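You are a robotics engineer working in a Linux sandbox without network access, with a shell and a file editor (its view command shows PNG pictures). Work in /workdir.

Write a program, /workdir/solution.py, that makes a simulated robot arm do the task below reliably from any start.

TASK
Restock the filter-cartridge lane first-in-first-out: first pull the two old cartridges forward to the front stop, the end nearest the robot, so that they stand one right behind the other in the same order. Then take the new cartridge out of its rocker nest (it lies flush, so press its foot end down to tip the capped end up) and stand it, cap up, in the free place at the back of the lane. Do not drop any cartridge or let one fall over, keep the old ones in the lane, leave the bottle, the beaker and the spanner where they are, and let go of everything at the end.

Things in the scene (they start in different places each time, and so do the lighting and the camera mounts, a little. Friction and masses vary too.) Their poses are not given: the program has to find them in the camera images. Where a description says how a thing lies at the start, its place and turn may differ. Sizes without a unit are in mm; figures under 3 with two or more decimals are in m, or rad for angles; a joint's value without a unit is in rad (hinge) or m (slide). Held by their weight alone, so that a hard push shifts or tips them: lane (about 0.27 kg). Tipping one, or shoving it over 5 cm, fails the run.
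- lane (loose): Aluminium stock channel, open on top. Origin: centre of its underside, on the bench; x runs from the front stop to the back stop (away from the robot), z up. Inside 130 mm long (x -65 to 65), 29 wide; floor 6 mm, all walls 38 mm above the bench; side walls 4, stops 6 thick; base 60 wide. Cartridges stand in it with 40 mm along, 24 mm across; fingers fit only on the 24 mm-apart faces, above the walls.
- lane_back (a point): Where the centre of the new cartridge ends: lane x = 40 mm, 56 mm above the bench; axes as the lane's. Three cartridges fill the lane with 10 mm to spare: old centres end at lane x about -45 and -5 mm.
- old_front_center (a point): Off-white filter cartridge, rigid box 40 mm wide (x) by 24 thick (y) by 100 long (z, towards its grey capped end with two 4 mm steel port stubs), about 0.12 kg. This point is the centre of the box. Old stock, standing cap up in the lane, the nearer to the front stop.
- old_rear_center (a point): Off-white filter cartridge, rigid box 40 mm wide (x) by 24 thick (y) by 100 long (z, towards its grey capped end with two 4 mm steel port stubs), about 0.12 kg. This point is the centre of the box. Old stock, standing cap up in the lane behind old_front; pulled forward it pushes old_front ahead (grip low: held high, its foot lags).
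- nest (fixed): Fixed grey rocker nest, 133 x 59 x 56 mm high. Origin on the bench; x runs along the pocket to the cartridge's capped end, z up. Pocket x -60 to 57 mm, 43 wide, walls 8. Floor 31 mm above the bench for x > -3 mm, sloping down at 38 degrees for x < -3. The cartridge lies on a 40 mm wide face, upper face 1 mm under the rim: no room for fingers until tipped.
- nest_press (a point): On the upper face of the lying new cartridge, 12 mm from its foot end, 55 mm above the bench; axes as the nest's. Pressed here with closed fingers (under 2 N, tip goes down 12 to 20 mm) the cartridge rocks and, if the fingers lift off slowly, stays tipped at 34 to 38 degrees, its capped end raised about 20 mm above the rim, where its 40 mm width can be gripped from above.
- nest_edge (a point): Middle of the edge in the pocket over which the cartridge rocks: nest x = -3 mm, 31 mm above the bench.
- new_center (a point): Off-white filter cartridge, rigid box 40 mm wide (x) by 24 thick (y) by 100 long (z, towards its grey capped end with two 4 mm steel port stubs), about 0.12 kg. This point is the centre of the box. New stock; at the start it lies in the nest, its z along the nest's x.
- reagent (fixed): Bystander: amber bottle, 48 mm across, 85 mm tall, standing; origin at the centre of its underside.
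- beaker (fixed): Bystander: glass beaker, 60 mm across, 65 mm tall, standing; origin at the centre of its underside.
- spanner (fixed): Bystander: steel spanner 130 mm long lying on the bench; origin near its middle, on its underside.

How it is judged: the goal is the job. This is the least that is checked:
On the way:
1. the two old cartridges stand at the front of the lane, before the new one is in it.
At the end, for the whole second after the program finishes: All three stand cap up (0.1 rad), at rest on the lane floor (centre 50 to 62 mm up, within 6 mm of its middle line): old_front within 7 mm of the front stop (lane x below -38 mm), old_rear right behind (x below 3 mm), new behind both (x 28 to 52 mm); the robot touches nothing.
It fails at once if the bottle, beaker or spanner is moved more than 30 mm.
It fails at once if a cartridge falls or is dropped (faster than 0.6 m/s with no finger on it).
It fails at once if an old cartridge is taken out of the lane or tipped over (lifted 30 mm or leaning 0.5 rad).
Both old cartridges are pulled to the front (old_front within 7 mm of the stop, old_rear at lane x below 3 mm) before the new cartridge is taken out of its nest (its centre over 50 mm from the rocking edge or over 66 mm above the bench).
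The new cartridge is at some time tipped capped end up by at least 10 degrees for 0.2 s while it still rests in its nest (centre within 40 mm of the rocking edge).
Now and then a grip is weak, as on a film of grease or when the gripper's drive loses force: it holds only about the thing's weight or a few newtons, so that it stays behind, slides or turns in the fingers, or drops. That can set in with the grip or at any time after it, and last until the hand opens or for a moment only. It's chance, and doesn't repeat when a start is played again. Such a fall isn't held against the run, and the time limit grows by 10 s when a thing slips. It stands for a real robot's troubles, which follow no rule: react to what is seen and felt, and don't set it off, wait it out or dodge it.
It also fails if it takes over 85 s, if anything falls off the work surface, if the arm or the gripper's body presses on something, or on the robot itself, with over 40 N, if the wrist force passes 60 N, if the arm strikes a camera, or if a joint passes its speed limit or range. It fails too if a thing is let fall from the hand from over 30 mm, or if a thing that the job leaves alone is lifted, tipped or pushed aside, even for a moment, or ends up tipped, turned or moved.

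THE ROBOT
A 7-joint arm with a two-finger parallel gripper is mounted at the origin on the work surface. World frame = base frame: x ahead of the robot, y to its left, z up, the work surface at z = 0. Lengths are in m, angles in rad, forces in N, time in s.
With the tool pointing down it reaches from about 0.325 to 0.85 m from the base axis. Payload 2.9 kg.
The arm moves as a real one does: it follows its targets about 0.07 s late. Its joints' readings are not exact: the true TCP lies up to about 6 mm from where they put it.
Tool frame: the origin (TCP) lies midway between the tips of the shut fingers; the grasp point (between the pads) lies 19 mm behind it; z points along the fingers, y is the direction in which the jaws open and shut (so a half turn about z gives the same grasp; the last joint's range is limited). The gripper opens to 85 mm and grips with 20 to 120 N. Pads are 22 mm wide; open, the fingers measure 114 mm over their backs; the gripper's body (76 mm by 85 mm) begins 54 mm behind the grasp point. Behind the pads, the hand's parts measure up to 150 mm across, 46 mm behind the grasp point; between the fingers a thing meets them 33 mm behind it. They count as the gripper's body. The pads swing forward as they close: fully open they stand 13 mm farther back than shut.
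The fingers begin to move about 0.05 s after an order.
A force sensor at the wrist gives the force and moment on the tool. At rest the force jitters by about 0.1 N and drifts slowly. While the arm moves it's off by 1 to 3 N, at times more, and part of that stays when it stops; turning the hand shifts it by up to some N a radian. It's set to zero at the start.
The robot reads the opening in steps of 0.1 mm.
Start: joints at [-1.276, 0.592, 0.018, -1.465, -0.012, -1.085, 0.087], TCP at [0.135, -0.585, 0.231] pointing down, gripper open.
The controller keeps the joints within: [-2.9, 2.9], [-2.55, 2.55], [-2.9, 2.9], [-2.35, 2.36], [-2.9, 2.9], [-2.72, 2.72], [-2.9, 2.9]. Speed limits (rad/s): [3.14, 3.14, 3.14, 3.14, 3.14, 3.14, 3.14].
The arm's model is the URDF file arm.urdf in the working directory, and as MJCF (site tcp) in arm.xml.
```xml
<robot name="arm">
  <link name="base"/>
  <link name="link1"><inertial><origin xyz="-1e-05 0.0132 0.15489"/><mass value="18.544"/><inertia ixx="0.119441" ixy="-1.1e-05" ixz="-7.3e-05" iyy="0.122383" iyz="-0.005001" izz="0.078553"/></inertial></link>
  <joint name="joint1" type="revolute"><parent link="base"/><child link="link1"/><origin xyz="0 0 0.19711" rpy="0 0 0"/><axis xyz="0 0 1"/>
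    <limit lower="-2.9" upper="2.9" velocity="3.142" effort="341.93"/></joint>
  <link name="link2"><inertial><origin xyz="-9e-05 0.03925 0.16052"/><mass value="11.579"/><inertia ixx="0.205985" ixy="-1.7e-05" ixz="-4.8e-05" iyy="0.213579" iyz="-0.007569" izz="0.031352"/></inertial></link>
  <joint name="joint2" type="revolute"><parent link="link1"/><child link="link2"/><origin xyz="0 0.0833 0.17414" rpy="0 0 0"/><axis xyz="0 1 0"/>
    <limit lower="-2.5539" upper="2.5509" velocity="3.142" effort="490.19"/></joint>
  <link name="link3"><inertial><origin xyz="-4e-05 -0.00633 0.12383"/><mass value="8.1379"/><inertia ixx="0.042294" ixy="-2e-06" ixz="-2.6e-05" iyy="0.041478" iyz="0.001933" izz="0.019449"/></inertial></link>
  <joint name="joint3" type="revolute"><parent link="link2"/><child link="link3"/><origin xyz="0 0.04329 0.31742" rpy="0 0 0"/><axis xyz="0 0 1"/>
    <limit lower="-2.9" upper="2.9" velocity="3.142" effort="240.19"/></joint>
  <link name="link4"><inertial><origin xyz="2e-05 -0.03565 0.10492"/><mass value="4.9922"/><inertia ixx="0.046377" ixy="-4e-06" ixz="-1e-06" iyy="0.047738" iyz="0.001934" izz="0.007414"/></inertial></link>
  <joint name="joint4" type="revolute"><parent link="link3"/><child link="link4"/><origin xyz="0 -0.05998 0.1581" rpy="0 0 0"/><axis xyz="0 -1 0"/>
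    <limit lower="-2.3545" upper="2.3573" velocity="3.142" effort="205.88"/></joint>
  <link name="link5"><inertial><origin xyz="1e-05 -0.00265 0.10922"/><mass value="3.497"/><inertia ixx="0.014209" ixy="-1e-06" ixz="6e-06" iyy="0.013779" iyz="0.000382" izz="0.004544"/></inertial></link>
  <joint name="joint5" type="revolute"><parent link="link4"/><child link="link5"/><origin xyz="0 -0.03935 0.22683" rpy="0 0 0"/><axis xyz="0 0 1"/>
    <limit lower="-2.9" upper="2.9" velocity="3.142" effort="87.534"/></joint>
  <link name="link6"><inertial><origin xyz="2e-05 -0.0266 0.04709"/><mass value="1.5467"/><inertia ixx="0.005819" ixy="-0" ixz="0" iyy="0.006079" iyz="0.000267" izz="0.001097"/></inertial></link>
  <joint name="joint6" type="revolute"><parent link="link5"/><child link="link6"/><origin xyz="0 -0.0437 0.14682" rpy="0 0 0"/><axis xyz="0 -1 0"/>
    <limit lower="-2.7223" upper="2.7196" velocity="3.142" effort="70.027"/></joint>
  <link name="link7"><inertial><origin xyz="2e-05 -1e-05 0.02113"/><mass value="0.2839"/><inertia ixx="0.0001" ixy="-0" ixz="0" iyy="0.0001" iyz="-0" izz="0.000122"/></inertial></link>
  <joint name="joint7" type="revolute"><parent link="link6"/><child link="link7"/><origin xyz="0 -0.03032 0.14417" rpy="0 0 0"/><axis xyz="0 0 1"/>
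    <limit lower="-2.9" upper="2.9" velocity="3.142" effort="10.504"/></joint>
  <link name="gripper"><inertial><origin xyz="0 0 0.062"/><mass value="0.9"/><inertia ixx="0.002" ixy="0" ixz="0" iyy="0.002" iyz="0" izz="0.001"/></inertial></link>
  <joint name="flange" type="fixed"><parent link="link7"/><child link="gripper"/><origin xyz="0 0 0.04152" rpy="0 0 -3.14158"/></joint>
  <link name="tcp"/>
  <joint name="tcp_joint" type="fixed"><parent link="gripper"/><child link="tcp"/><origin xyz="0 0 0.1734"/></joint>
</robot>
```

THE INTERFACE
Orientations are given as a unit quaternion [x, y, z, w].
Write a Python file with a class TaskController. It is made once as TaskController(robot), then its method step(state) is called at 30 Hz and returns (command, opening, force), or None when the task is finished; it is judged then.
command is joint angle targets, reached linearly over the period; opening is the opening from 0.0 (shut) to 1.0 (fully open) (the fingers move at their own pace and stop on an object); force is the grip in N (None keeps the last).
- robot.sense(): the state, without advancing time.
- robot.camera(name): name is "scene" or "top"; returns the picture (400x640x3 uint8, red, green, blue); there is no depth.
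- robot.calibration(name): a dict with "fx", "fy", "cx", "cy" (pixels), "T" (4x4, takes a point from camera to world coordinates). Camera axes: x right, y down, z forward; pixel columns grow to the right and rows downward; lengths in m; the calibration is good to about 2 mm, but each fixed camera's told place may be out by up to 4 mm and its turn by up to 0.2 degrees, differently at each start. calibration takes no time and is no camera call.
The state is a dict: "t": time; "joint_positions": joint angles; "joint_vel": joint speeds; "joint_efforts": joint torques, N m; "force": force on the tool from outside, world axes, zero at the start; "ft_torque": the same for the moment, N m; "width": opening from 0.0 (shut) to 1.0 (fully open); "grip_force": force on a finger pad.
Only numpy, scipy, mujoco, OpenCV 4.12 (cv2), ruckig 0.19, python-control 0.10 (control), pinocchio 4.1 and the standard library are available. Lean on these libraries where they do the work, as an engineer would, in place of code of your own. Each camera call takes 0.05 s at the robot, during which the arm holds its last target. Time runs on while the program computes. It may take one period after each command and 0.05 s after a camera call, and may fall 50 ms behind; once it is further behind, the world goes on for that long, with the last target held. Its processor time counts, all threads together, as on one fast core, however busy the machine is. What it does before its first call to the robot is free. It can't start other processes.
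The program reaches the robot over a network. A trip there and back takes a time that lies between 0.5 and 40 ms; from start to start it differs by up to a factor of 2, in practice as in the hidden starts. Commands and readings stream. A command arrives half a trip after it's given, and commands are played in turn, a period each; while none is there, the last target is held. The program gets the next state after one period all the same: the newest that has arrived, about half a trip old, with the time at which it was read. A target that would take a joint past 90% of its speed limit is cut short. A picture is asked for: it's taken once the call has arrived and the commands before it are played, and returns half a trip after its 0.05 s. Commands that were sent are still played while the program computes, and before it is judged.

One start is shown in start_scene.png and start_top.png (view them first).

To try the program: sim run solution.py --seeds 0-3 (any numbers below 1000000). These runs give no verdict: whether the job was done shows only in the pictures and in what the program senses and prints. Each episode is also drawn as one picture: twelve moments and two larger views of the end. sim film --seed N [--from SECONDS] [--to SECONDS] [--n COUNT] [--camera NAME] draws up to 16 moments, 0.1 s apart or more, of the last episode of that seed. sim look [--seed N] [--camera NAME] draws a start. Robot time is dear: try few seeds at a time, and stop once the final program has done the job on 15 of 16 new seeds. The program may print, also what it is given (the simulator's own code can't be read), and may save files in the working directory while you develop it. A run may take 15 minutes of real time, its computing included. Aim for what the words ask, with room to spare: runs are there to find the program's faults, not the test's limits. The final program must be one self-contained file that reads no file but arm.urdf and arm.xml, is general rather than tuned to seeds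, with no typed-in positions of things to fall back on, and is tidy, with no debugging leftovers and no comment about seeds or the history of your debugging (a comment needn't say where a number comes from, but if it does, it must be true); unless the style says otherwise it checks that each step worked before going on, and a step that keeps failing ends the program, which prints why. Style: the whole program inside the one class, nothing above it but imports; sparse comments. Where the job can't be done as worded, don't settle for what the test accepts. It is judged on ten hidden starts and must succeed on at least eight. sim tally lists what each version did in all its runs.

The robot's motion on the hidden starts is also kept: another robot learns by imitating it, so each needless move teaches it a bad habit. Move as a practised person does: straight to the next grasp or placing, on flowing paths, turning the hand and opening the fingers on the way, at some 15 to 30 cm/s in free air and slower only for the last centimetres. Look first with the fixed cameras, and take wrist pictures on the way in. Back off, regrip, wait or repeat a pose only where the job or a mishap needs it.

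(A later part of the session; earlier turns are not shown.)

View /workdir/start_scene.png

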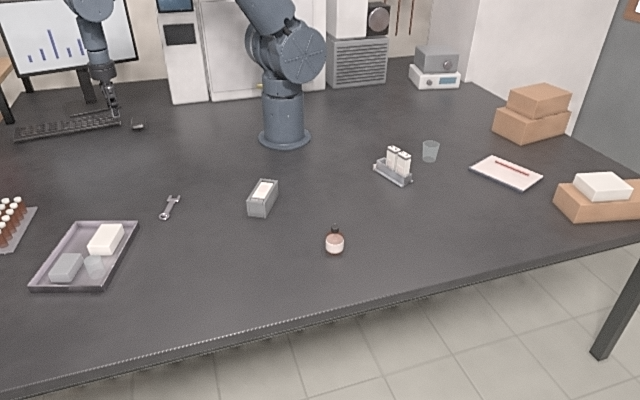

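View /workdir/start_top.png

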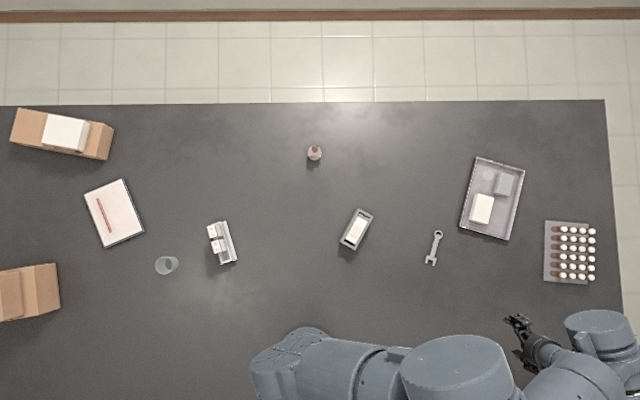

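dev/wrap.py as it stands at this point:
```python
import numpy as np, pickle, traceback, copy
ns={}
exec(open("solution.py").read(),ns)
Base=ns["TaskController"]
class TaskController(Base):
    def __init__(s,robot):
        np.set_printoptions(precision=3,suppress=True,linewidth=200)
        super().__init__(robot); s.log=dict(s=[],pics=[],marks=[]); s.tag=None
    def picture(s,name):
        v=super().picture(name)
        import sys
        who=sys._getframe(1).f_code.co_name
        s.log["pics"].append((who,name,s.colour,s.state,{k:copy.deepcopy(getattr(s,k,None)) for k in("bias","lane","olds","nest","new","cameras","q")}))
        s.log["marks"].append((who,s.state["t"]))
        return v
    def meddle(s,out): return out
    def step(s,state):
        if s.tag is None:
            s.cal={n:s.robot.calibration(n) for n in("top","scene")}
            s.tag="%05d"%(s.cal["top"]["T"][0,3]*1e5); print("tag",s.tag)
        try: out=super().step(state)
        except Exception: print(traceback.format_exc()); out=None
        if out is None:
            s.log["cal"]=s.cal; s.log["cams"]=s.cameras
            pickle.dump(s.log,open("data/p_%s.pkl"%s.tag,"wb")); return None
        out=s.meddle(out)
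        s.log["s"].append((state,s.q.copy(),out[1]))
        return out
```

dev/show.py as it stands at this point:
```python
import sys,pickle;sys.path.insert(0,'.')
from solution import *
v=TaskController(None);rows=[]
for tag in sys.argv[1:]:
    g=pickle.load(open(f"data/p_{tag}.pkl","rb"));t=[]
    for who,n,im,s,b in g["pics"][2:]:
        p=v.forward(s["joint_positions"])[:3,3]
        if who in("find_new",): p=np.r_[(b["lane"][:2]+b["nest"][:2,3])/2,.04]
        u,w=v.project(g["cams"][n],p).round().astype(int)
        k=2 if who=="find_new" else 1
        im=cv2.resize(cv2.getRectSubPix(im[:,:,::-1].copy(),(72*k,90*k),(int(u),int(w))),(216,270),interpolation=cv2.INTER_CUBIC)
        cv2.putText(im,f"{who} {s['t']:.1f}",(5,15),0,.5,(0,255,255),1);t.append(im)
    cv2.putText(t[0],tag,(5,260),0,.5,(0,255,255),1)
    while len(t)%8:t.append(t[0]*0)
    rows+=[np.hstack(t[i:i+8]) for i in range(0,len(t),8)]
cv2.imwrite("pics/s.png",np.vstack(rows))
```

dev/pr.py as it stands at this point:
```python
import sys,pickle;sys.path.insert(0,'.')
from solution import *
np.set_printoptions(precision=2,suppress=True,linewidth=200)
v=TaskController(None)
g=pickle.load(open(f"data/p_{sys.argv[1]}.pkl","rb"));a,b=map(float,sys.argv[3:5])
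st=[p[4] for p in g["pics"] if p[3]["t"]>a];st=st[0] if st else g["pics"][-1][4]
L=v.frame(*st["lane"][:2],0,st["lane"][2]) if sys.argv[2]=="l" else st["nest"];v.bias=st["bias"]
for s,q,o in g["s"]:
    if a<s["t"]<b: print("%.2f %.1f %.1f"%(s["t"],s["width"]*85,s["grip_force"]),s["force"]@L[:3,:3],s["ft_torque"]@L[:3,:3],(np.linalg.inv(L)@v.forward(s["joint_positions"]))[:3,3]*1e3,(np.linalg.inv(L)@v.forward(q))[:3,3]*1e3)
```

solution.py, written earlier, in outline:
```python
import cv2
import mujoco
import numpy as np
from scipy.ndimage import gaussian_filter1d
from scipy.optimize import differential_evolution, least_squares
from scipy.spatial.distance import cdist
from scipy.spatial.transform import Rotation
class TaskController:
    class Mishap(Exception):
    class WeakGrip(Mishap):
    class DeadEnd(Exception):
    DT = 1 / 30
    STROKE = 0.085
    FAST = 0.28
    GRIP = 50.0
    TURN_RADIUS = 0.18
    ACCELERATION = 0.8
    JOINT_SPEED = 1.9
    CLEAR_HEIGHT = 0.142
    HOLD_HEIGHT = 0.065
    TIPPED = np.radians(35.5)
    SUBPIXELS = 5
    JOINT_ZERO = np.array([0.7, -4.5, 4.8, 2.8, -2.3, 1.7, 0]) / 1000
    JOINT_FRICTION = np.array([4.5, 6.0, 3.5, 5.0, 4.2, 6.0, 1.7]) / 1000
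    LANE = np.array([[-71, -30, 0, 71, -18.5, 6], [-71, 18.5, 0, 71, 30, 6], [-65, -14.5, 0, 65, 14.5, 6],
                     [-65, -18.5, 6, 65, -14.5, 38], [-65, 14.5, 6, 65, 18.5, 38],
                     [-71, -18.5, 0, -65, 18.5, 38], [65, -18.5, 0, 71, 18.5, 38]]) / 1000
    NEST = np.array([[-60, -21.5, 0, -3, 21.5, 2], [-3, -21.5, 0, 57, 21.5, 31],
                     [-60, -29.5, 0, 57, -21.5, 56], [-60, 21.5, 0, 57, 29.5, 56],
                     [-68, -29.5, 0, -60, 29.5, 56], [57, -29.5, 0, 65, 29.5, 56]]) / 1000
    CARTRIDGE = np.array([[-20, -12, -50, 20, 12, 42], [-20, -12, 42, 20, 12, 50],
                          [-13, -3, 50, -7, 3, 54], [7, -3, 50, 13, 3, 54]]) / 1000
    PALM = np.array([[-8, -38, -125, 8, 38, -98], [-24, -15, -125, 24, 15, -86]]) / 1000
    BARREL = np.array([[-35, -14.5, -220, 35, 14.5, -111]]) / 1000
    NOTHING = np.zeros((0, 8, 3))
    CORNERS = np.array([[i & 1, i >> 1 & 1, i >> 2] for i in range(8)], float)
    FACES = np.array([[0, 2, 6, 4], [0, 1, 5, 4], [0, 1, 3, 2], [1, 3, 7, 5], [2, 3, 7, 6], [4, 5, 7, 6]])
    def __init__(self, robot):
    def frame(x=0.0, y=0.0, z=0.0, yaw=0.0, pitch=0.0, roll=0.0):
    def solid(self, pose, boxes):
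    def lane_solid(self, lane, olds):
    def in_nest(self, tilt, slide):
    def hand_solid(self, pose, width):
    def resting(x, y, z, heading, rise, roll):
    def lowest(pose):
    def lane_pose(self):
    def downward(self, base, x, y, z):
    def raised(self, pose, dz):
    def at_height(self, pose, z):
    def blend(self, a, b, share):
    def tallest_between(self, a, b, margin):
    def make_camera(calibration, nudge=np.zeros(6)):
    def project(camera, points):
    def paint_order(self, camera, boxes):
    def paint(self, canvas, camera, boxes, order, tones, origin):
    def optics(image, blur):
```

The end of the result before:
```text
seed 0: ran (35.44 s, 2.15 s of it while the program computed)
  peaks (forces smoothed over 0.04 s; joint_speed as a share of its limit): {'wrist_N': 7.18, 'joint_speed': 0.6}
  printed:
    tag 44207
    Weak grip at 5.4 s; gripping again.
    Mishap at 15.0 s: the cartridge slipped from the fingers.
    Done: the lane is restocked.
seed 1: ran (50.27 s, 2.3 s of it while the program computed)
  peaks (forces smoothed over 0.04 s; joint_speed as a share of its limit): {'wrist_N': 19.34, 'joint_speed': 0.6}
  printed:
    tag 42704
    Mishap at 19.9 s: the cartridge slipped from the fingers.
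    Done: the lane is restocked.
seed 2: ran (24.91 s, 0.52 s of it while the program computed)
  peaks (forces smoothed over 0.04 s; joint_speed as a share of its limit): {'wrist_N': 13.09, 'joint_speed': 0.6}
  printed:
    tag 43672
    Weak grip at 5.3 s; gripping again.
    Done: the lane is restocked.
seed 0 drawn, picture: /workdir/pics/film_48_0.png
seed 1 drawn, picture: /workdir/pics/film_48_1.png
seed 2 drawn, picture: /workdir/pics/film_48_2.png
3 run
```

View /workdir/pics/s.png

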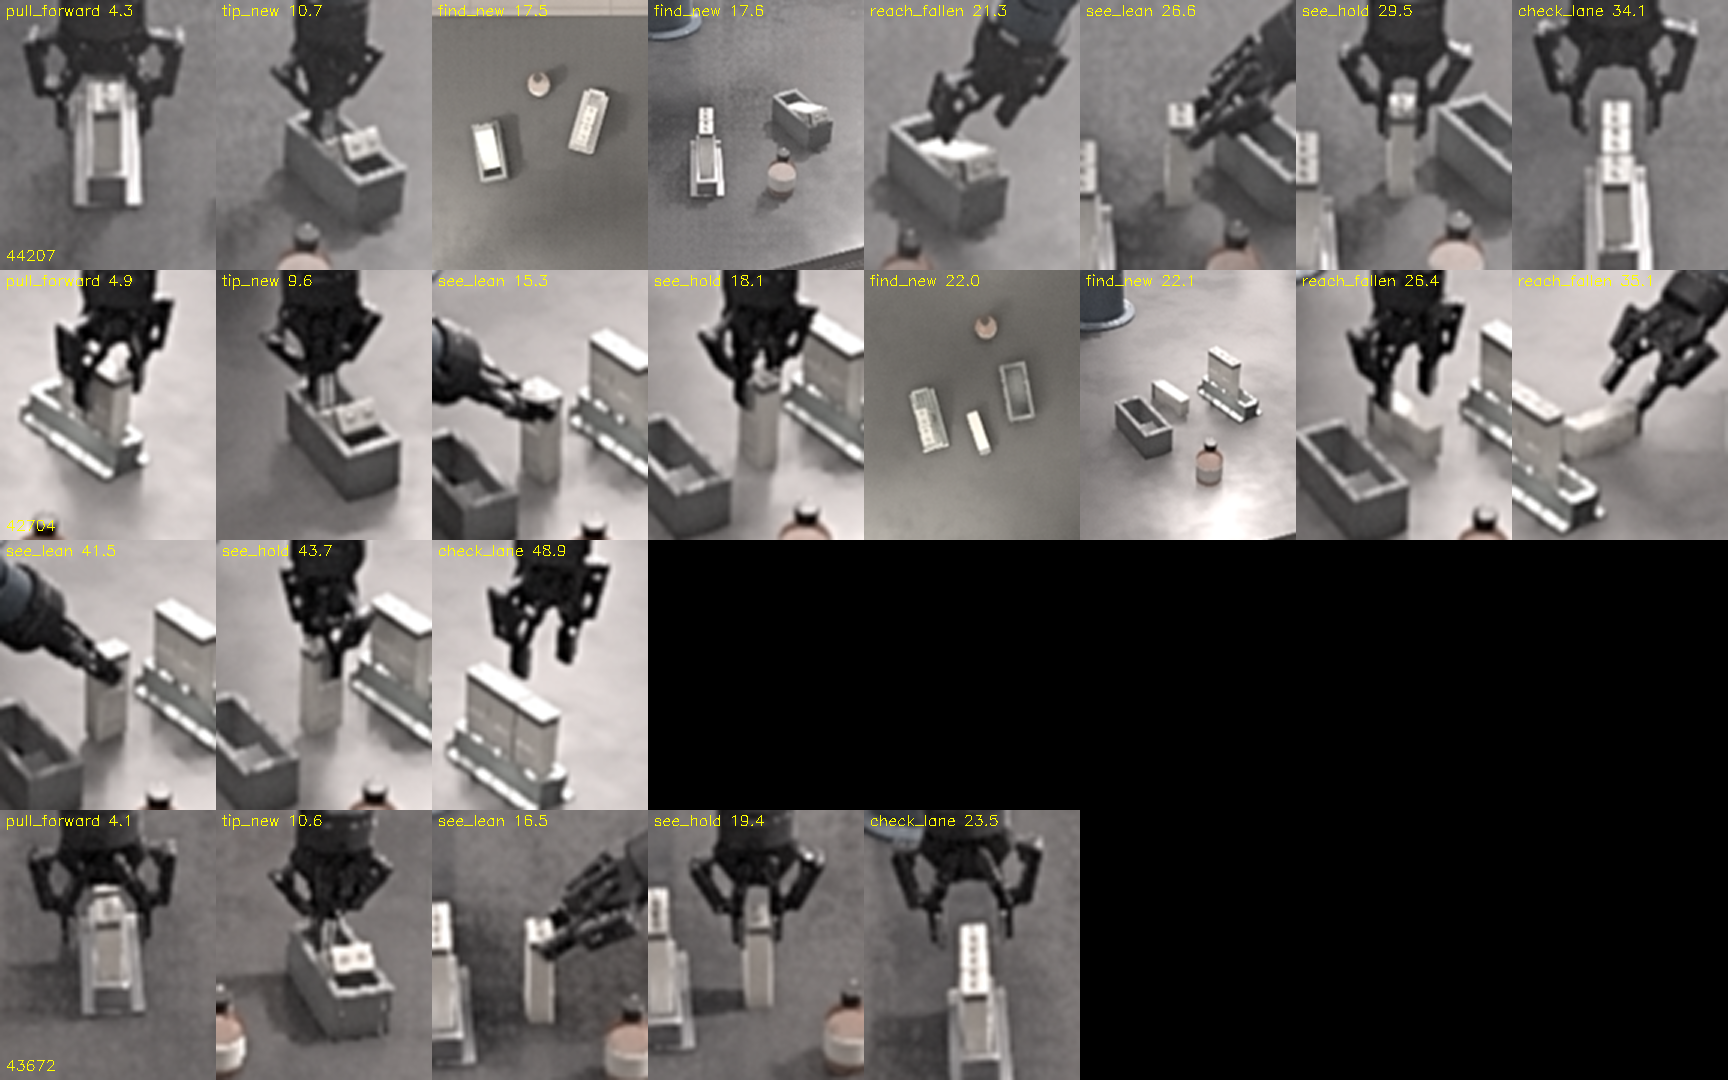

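```bash
cd /workdir && sim run solution.py --seeds 100-103
```

```text
seed 100: ran (28.82 s, 0.47 s of it while the program computed)
  peaks (forces smoothed over 0.04 s; joint_speed as a share of its limit): {'wrist_N': 36.24, 'joint_speed': 0.15}
  printed:
    Weak grip at 5.0 s; gripping again.
    Mishap at 6.3 s: the hand ran into something.
    Mishap at 19.4 s: the fingers did not close on the cartridge.
    Mishap at 22.1 s: the fingers did not close on the cartridge.
    Mishap at 24.8 s: the fingers did not close on the cartridge.
    Mishap at 27.5 s: the fingers did not close on the cartridge.
    Giving up: the fingers did not close on the cartridge.
seed 101: ran (24.66 s, 0.52 s of it while the program computed)
  peaks (forces smoothed over 0.04 s; joint_speed as a share of its limit): {'wrist_N': 11.33, 'joint_speed': 0.6}
  printed:
    Done: the lane is restocked.
seed 102: ran (15.87 s, 0.45 s of it while the program computed)
  peaks (forces smoothed over 0.04 s; joint_speed as a share of its limit): {'wrist_N': 8.87, 'joint_speed': 0.6}
  printed:
    Mishap at 14.4 s: a move lies out of the arm's reach.
    Giving up: a move lies out of the arm's reach.
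seed 103: ran (27.99 s, 0.53 s of it while the program computed)
  peaks (forces smoothed over 0.04 s; joint_speed as a share of its limit): {'wrist_N': 8.86, 'joint_speed': 0.6}
  printed:
    Weak grip at 12.4 s; gripping again.
    Done: the lane is restocked.
seed 100 drawn, picture: /workdir/pics/film_52_100.png
seed 101 drawn, picture: /workdir/pics/film_52_101.png
seed 102 drawn, picture: /workdir/pics/film_52_102.png
seed 103 drawn, picture: /workdir/pics/film_52_103.png
4 run
```

View /workdir/pics/film_52_100.png

View /workdir/pics/film_52_102.png

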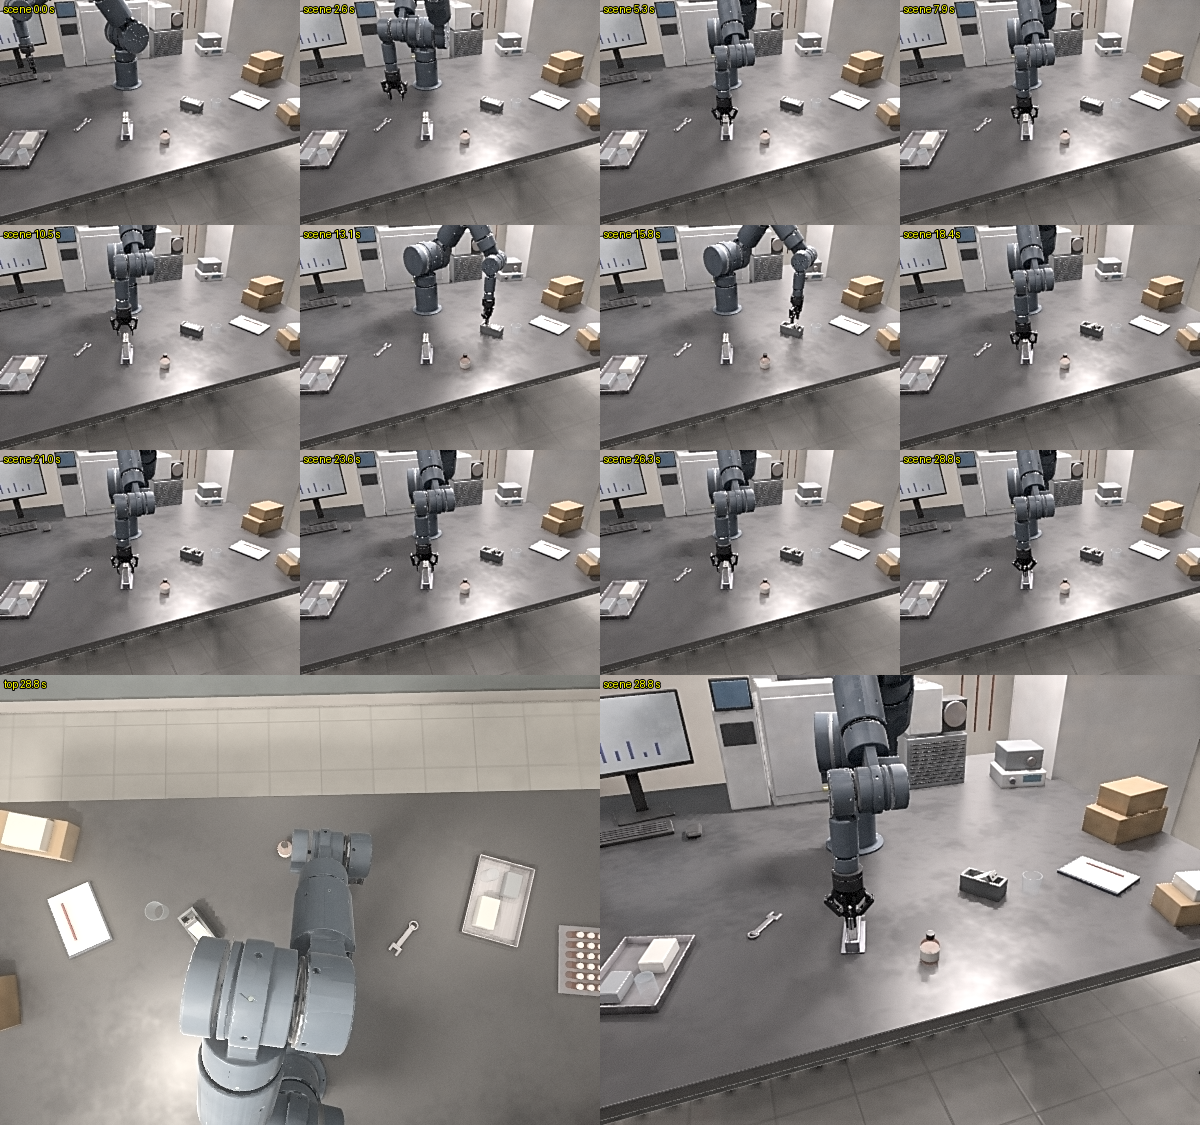

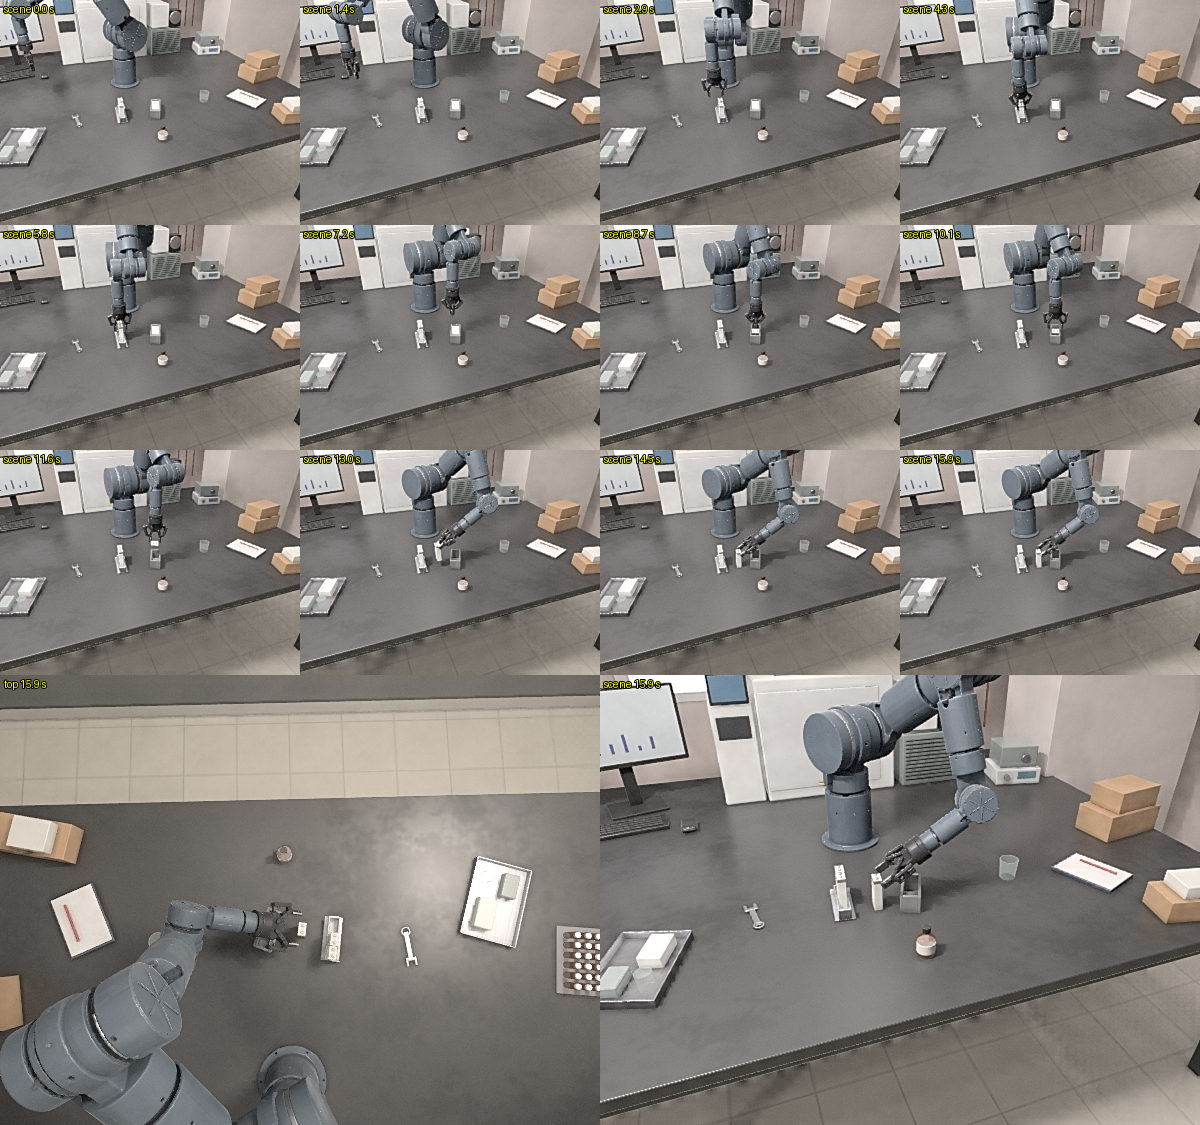

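```bash
cd /workdir && cat >> dev/wrap.py <<'E'
    def see_olds(s,*a):
        super().see_olds(*a); print("olds",round(s.state["t"],1),s.olds[1]*1e3,s.lane)
    def see_hand(s,*a):
        super().see_hand(*a); print("bias",round(s.state["t"],1),s.bias*1e3)
    def within_limits(s,q,m):
        ok=super().within_limits(q,m)
        if not ok: print("limit",m,np.atleast_2d(q).min(0),np.atleast_2d(q).max(0))
        return ok
E
sim run dev/wrap.py --seeds 100,102
```

```text
seed 100: ran (24.32 s, 0.49 s of it while the program computed)
  peaks (forces smoothed over 0.04 s; joint_speed as a share of its limit): {'wrist_N': 18.45, 'joint_speed': 0.6}
  printed:
    tag 45303
    bias 4.0 [-2.32 -3.61  0.  ]
    bias 9.8 [-5.469 -0.554  0.   ]
    olds 9.8 [-3.673 -0.024  0.   ] [ 0.577 -0.153 -0.277]
    Done: the lane is restocked.
seed 102: ran (24.07 s, 0.6 s of it while the program computed)
  peaks (forces smoothed over 0.04 s; joint_speed as a share of its limit): {'wrist_N': 9.15, 'joint_speed': 0.6}
  printed:
    tag 43516
    bias 3.7 [ 1.322 -1.133  0.   ]
    bias 8.6 [ 1.893 -0.968  0.   ]
    olds 8.6 [-4.431  0.454  0.   ] [ 0.447 -0.139 -0.123]
    The cartridge met the lane's rim; trying again.
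    Done: the lane is restocked.
seed 100 drawn, picture: /workdir/pics/film_54_100.png
seed 102 drawn, picture: /workdir/pics/film_54_102.png
2 run
```

```bash
cd /workdir && cat > dev/t10.py <<'E'
import sys,pickle,glob;sys.path.insert(0,'.')
from solution import *
np.set_printoptions(precision=2,suppress=True,linewidth=200)
v=TaskController(None)
for f in sorted(glob.glob("data/p_*.pkl")):
    g=pickle.load(open(f,"rb"))
    Q=np.array([q for s,q,o in g["s"]])
    a=[p[4] for p in g["pics"] if p[0]=="see_lean"][0]
    b=[p[4] for p in g["pics"] if p[0]=="see_hold"][0]
    print(f[7:12],a["q"],b["q"],Q.min(0),Q.max(0))
g=pickle.load(open("data/p_43516.pkl","rb"))
for s,q,o in g["s"][::8]:
    if 10<s["t"]<18: print(round(s["t"],1),q)
E
python dev/t10.py; python dev/show.py 45303 43516;python dev/pr.py 45303 l 4.4 6.4 | cut -c1-110
```

View /workdir/pics/s.png

```text
42434 [-0.49  0.83  0.29 -2.    1.09 -0.82 -2.63] [ 0.48  0.7  -0.07 -1.9   0.08 -0.56  0.53] [-1.28  0.33 -0.07 -2.16 -0.17 -1.08 -2.64] [ 0.67  0.84  0.29 -1.47  1.32 -0.21  1.02]
42704 [-0.5   1.05  0.32 -1.33  0.52 -1.39 -2.35] [ 0.12  0.72  0.07 -1.79 -0.08 -0.64 -0.02] [-1.28  0.33 -0.06 -2.04 -0.61 -1.41 -2.35] [ 1.02  1.14  0.32 -1.33  0.63 -0.43  2.74]
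42769 [ 0.33  1.2   0.   -1.24 -0.76 -1.43  2.56] [-0.16  0.79  0.19 -1.61 -0.2  -0.77  0.38] [-1.28  0.54 -0.   -1.77 -0.84 -1.44  0.09] [ 0.42  1.2   0.21 -1.24 -0.01 -0.62  2.57]
43516 [ 0.49  1.02 -0.02 -1.79 -0.8  -1.16  2.83] [-0.18  0.6   0.25 -2.07 -0.29 -0.51  0.41] [-1.28  0.44 -0.05 -2.24 -1.2  -1.18 -0.01] [ 0.49  1.02  0.26 -1.47 -0.01 -0.33  2.83]
43596 [-0.79  0.87  0.26 -1.86  0.73 -1.04 -2.57] [ 0.1   0.62 -0.03 -2.09  0.04 -0.44  0.18] [-1.28  0.37 -0.03 -2.18 -0.14 -1.08 -2.58] [ 0.25  0.87  0.26 -1.47  0.91 -0.31  0.55]
43672 [ 0.46  1.17  0.02 -1.32 -0.68 -1.46  2.67] [-0.03  0.72  0.19 -1.78 -0.21 -0.67  0.53] [-1.28  0.48  0.02 -1.9  -0.8  -1.47  0.08] [ 0.47  1.17  0.2  -1.22 -0.01 -0.57  2.67]
44207 [ 0.46  1.13  0.03 -1.24 -0.54 -1.44  2.65] [ 0.07  0.74  0.16 -1.75 -0.17 -0.68  0.62] [-1.28  0.32  0.02 -2.09 -0.7  -1.67  0.09] [ 0.8   1.13  0.2  -0.8  -0.01 -0.61  2.65]
44998 [-0.45  0.99  0.32 -1.45  0.7  -1.17 -2.28] [ 0.22  0.79  0.06 -1.63 -0.07 -0.73  0.27] [-1.28  0.33  0.01 -2.01 -0.79 -1.83 -2.28] [ 1.01  1.54  0.32 -0.37  0.75 -0.5   0.54]
45303 [ 0.35  1.2   0.   -1.24 -0.73 -1.45  2.58] [-0.13  0.78  0.18 -1.65 -0.19 -0.74  0.42] [-1.28  0.51 -0.01 -1.94 -0.82 -1.46  0.08] [ 0.54  1.2   0.19 -1.24 -0.01 -0.52  2.58]
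45800 [ 0.65  0.99 -0.03 -1.85 -0.93 -1.07  2.81] [-0.03  0.64  0.26 -1.98 -0.3  -0.57  0.26] [-1.28  0.46 -0.06 -2.21 -1.32 -1.09 -0.09] [ 0.65  0.99  0.3  -1.47 -0.01 -0.33  2.81]
46401 [ 0.47  1.19  0.01 -1.27 -0.79 -1.4   2.57] [-0.03  0.8   0.2  -1.6  -0.21 -0.78  0.35] [-1.28  0.49  0.   -1.88 -0.88 -1.41  0.08] [ 0.51  1.2   0.22 -1.27 -0.01 -0.55  2.57]
10.1 [ 0.13  0.65  0.1  -1.97 -0.12 -0.53  0.7 ]
10.3 [ 0.13  0.66  0.1  -1.97 -0.12 -0.53  0.71]
10.6 [ 0.13  0.66  0.1  -1.97 -0.12 -0.53  0.71]
10.9 [ 0.13  0.65  0.1  -1.97 -0.12 -0.54  0.7 ]
11.1 [ 0.12  0.59  0.11 -1.94 -0.1  -0.63  0.68]
11.4 [ 0.11  0.53  0.11 -1.89 -0.09 -0.74  0.67]
11.7 [ 0.18  0.5   0.08 -1.95 -0.26 -0.69  0.99]
11.9 [ 0.29  0.51  0.03 -2.03 -0.53 -0.67  1.49]
12.2 [ 0.39  0.57 -0.01 -2.06 -0.75 -0.77  2.  ]
12.5 [ 0.47  0.7  -0.02 -1.98 -0.82 -0.97  2.42]
12.7 [ 0.49  0.85 -0.03 -1.88 -0.81 -1.13  2.66]
13.0 [ 0.49  0.96 -0.02 -1.81 -0.8  -1.17  2.78]
13.3 [ 0.49  0.99 -0.02 -1.79 -0.79 -1.17  2.81]
13.5 [ 0.49  1.01 -0.02 -1.79 -0.8  -1.17  2.82]
13.8 [ 0.49  1.02 -0.02 -1.79 -0.8  -1.16  2.83]
14.1 [ 0.49  1.02 -0.02 -1.79 -0.8  -1.16  2.83]
14.4 [ 0.49  1.01 -0.02 -1.79 -0.8  -1.16  2.82]
14.7 [ 0.48  0.94 -0.03 -1.92 -0.89 -1.01  2.73]
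14.9 [ 0.41  0.8  -0.04 -2.12 -1.08 -0.72  2.5 ]
15.2 [ 0.25  0.68 -0.04 -2.24 -1.19 -0.45  2.13]
15.5 [ 0.13  0.63  0.01 -2.24 -1.   -0.34  1.62]
15.7 [ 0.    0.6   0.11 -2.2  -0.69 -0.36  1.11]
16.0 [-0.12  0.59  0.2  -2.13 -0.43 -0.43  0.66]
16.3 [-0.18  0.6   0.25 -2.07 -0.29 -0.51  0.41]
16.5 [-0.18  0.6   0.25 -2.07 -0.29 -0.51  0.41]
16.8 [-0.18  0.6   0.25 -2.07 -0.29 -0.51  0.41]
17.1 [-0.19  0.59  0.25 -2.07 -0.28 -0.53  0.4 ]
17.4 [-0.2   0.51  0.26 -2.03 -0.21 -0.63  0.34]
17.7 [-0.26  0.5   0.26 -1.97 -0.2  -0.7   0.25]
17.9 [-0.35  0.51  0.26 -1.95 -0.2  -0.71  0.16]
4.42 23.4 48.5 [-1.88  0.36 20.48] [ 0.51  0.2  -0.03] [36.02  0.54 65.95] [35.83  0.59 65.22]
4.45 23.4 50.2 [1.13 1.06 8.56] [ 0.1  -0.41  0.  ] [36.46  0.68 65.99] [35.83  0.59 65.62]
4.48 23.4 50.6 [ 0.79  0.26 11.97] [ 0.03 -0.11 -0.04] [36.53  0.7  65.96] [35.83  0.59 66.25]
4.52 23.4 50.2 [1.04 0.92 8.3 ] [ 0.23 -0.23 -0.03] [36.5   0.68 65.97] [35.81  0.59 67.02]
4.55 23.4 50.3 [0.82 1.92 8.83] [ 0.52 -0.11 -0.03] [36.53  0.63 65.98] [35.66  0.59 67.78]
4.58 23.4 50.4 [1.   1.3  7.34] [ 0.35 -0.12 -0.03] [36.54  0.67 65.97] [35.19  0.58 68.39]
4.62 23.4 49.2 [1.67 0.16 0.31] [ 0.03 -0.27  0.  ] [36.39  0.69 65.99] [34.23  0.56 68.77]
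4.65 23.4 49.1 [ 1.86  0.46 -1.12] [ 0.06 -0.19 -0.02] [36.16  0.66 66.04] [32.79  0.53 68.92]
4.68 23.4 49.1 [ 0.34  0.12 -0.68] [ 0.   -0.01  0.  ] [35.53  0.47 66.03] [31.07  0.5  68.95]
4.72 23.4 49.1 [ 1.76 -0.19 -1.12] [-0.   -0.16 -0.  ] [35.28  0.38 66.05] [29.24  0.46 68.95]
4.75 23.4 49.1 [ 1.95 -0.03 -0.81] [-0.04 -0.17  0.  ] [34.04  0.29 66.08] [27.41  0.43 68.95]
4.78 23.4 49.3 [1.36 0.16 0.86] [-0.02 -0.33 -0.01] [31.82  0.39 66.08] [25.58  0.39 68.95]
4.82 23.4 49.2 [-0.01  0.64 -0.38] [ 0.02 -0.04 -0.  ] [29.45  0.69 66.14] [23.74  0.36 68.95]
4.85 23.4 49.2 [-0.52  0.53 -0.49] [-0.    0.04 -0.01] [27.38  0.94 66.21] [21.91  0.32 68.95]
4.88 23.4 49.0 [ 0.84  0.73 -1.16] [ 0.03 -0.12  0.  ] [25.89  1.06 66.51] [20.08  0.29 68.95]
4.92 23.4 49.0 [ 0.86  0.94 -1.35] [ 0.05 -0.19  0.  ] [24.41  0.81 67.13] [18.24  0.25 68.95]
4.95 23.4 49.0 [ 0.14  0.76 -0.98] [ 0.03 -0.13 -0.01] [22.85  0.24 67.87] [16.41  0.22 68.95]
4.98 23.4 49.0 [ 0.31  0.31 -0.8 ] [ 0.01 -0.15 -0.01] [21.33 -0.38 68.58] [14.58  0.18 68.95]
5.02 23.4 49.0 [ 0.24 -0.45 -0.97] [-0.04 -0.15  0.01] [19.67 -0.84 69.09] [12.74  0.15 68.95]
5.05 23.4 49.0 [ 0.28 -0.25 -1.11] [-0.04 -0.1   0.01] [17.95 -0.86 69.45] [10.91  0.11 68.95]
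5.08 23.4 49.0 [ 0.52  0.2  -1.59] [-0.01 -0.13 -0.01] [16.28 -0.57 69.67] [ 9.1   0.08 68.95]
5.12 23.4 49.0 [ 0.43  0.1  -1.27] [ 0.   -0.13  0.01] [14.56 -0.24 69.77] [ 7.39  0.05 68.94]
5.15 23.4 49.0 [ 0.99  0.31 -0.31] [ 0.01 -0.17  0.01] [12.79 -0.02 69.75] [ 5.93  0.02 68.92]
5.18 23.4 49.0 [ 1.33  0.48 -0.37] [-0.   -0.18  0.01] [11.02  0.09 69.71] [ 4.8   0.01 68.88]
5.22 23.4 49.0 [ 0.96  0.32 -0.77] [ 0.01 -0.17  0.01] [ 9.19  0.11 69.66] [ 3.93  0.   68.81]
5.25 23.4 49.0 [ 0.45 -0.09 -0.75] [ 0.   -0.15  0.01] [ 7.39  0.07 69.6 ] [ 3.18  0.   68.72]
5.28 23.4 49.0 [ 0.37 -0.11 -0.63] [ 0.01 -0.14 -0.  ] [ 5.8   0.05 69.56] [ 2.45  0.   68.63]
5.32 23.4 49.0 [ 0.29  0.19 -0.57] [-0.   -0.11  0.01] [ 4.54 -0.   69.55] [ 1.72  0.   68.54]
5.35 23.4 49.0 [ 0.19  0.17 -0.54] [-0.   -0.14  0.  ] [ 3.66 -0.03 69.53] [ 0.99  0.   68.45]
5.38 23.4 49.0 [ 0.7   0.06 -0.74] [ 0.   -0.17 -0.01] [ 3.06 -0.01 69.46] [ 0.27  0.   68.36]
5.42 23.4 49.0 [ 0.64  0.03 -0.77] [-0.   -0.18  0.01] [ 2.52 -0.02 69.3 ] [-0.46  0.   68.27]
5.45 23.4 49.0 [ 1.16  0.23 -0.48] [ 0.   -0.19 -0.  ] [ 1.96  0.01 69.07] [-1.19  0.   68.18]
5.48 23.4 49.0 [ 0.79  0.23 -0.62] [ 0.01 -0.19  0.  ] [ 1.24  0.03 68.77] [-1.92  0.   68.08]
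5.52 23.4 49.0 [ 0.85  0.31 -0.9 ] [-0.   -0.18  0.  ] [ 0.44  0.05 68.48] [-2.64  0.   67.99]
5.55 23.4 49.0 [ 0.6   0.27 -0.56] [ 0.   -0.18 -0.01] [-0.4   0.04 68.22] [-3.37  0.   67.9 ]
5.58 23.4 49.0 [ 0.66  0.01 -0.73] [-0.01 -0.19 -0.  ] [-1.26  0.03 67.99] [-4.1   0.   67.81]
5.62 23.4 49.0 [ 0.78  0.12 -0.62] [ 0.01 -0.2  -0.  ] [-2.05  0.02 67.85] [-4.83  0.   67.72]
5.65 23.4 49.0 [ 0.69  0.21 -0.42] [-0.01 -0.2   0.  ] [-2.79 -0.01 67.76] [-5.55  0.   67.63]
5.68 23.4 49.0 [ 1.08  0.01 -0.68] [ 0.   -0.19  0.01] [-3.52 -0.02 67.7 ] [-6.28  0.   67.54]
5.72 23.4 49.0 [ 0.91  0.22 -0.43] [ 0.01 -0.19 -0.  ] [-4.2  -0.03 67.68] [-7.01  0.   67.45]
5.75 23.4 49.1 [0.69 0.07 0.06] [ 0.01 -0.27  0.01] [-4.88 -0.02 67.65] [-7.74  0.   67.36]
5.78 23.4 49.1 [ 2.09  0.3  -1.38] [ 0.01 -0.46  0.01] [-5.17  0.04 67.71] [-8.47  0.   67.27]
5.82 23.4 49.1 [ 2.42  0.51 -0.08] [ 0.05 -0.53 -0.  ] [-5.72  0.1  67.7 ] [-5.72  0.   67.27]
5.85 23.4 49.1 [2.44 0.44 0.24] [ 0.01 -0.52  0.01] [-6.35  0.12 67.71] [-5.72  0.   67.27]
5.88 23.4 49.1 [ 2.85  0.84 -0.56] [ 0.07 -0.59  0.02] [-7.    0.1  67.73] [-5.72  0.   67.27]
5.92 23.4 49.1 [ 0.01  0.44 -0.64] [ 0. -0. -0.] [-7.53  0.05 67.64] [-5.72  0.   67.27]
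5.95 23.4 49.1 [-0.18  0.21 -0.53] [-0.    0.04  0.  ] [-6.96  0.1  67.23] [-5.72  0.   67.27]
5.98 24.7 0.0 [0.64 0.44 0.02] [ 0.02 -0.05 -0.01] [-6.14  0.19 66.65] [-5.72  0.   67.27]
6.02 29.2 0.0 [ 0.54  0.34 -0.13] [ 0.   -0.04 -0.  ] [-6.03  0.08 66.49] [-5.72  0.   67.27]
6.05 34.2 0.0 [-0.27  0.15  0.64] [0.   0.02 0.  ] [-6.26 -0.04 66.9 ] [-5.72  0.   67.27]
6.08 39.1 0.0 [-0.06  0.23  1.  ] [-0.   -0.01  0.  ] [-6.18 -0.05 67.39] [-5.72  0.   67.27]
6.12 44.0 0.0 [0.63 0.38 1.14] [ 0.01 -0.04 -0.01] [-6.02  0.05 67.48] [-5.72  0.   67.56]
6.15 48.9 0.0 [0.13 0.33 0.55] [ 0.01 -0.01  0.01] [-6.25  0.04 67.15] [-5.72  0.   68.24]
6.18 53.2 0.0 [-0.17  0.53  0.06] [-0.01  0.02 -0.  ] [-6.49 -0.04 66.92] [-5.72 -0.   69.62]
6.22 54.0 0.0 [-0.11  0.45  0.26] [-0.   -0.   -0.01] [-6.4  -0.13 67.03] [-5.71 -0.   71.84]
6.25 54.0 0.0 [0.47 0.13 0.38] [-0.01 -0.02 -0.  ] [-6.11 -0.06 67.33] [-5.71 -0.   74.94]
6.28 54.0 0.0 [ 0.37  0.59 -0.19] [ 0.02 -0.05 -0.  ] [-6.3   0.01 67.9 ] [-5.7  -0.   78.94]
6.32 54.0 0.0 [-0.77  0.59  0.18] [ 0.01  0.04 -0.  ] [-6.83 -0.18 69.14] [-5.69 -0.   83.83]
6.35 54.0 0.0 [0.51 0.12 0.01] [-0.   -0.03 -0.  ] [-6.87 -0.35 71.18] [-5.68 -0.01 89.6 ]
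6.38 54.0 0.0 [ 0.61 -0.11 -0.13] [-0.   -0.03  0.01] [-7.07 -0.39 73.76] [-5.67 -0.01 96.18]
```

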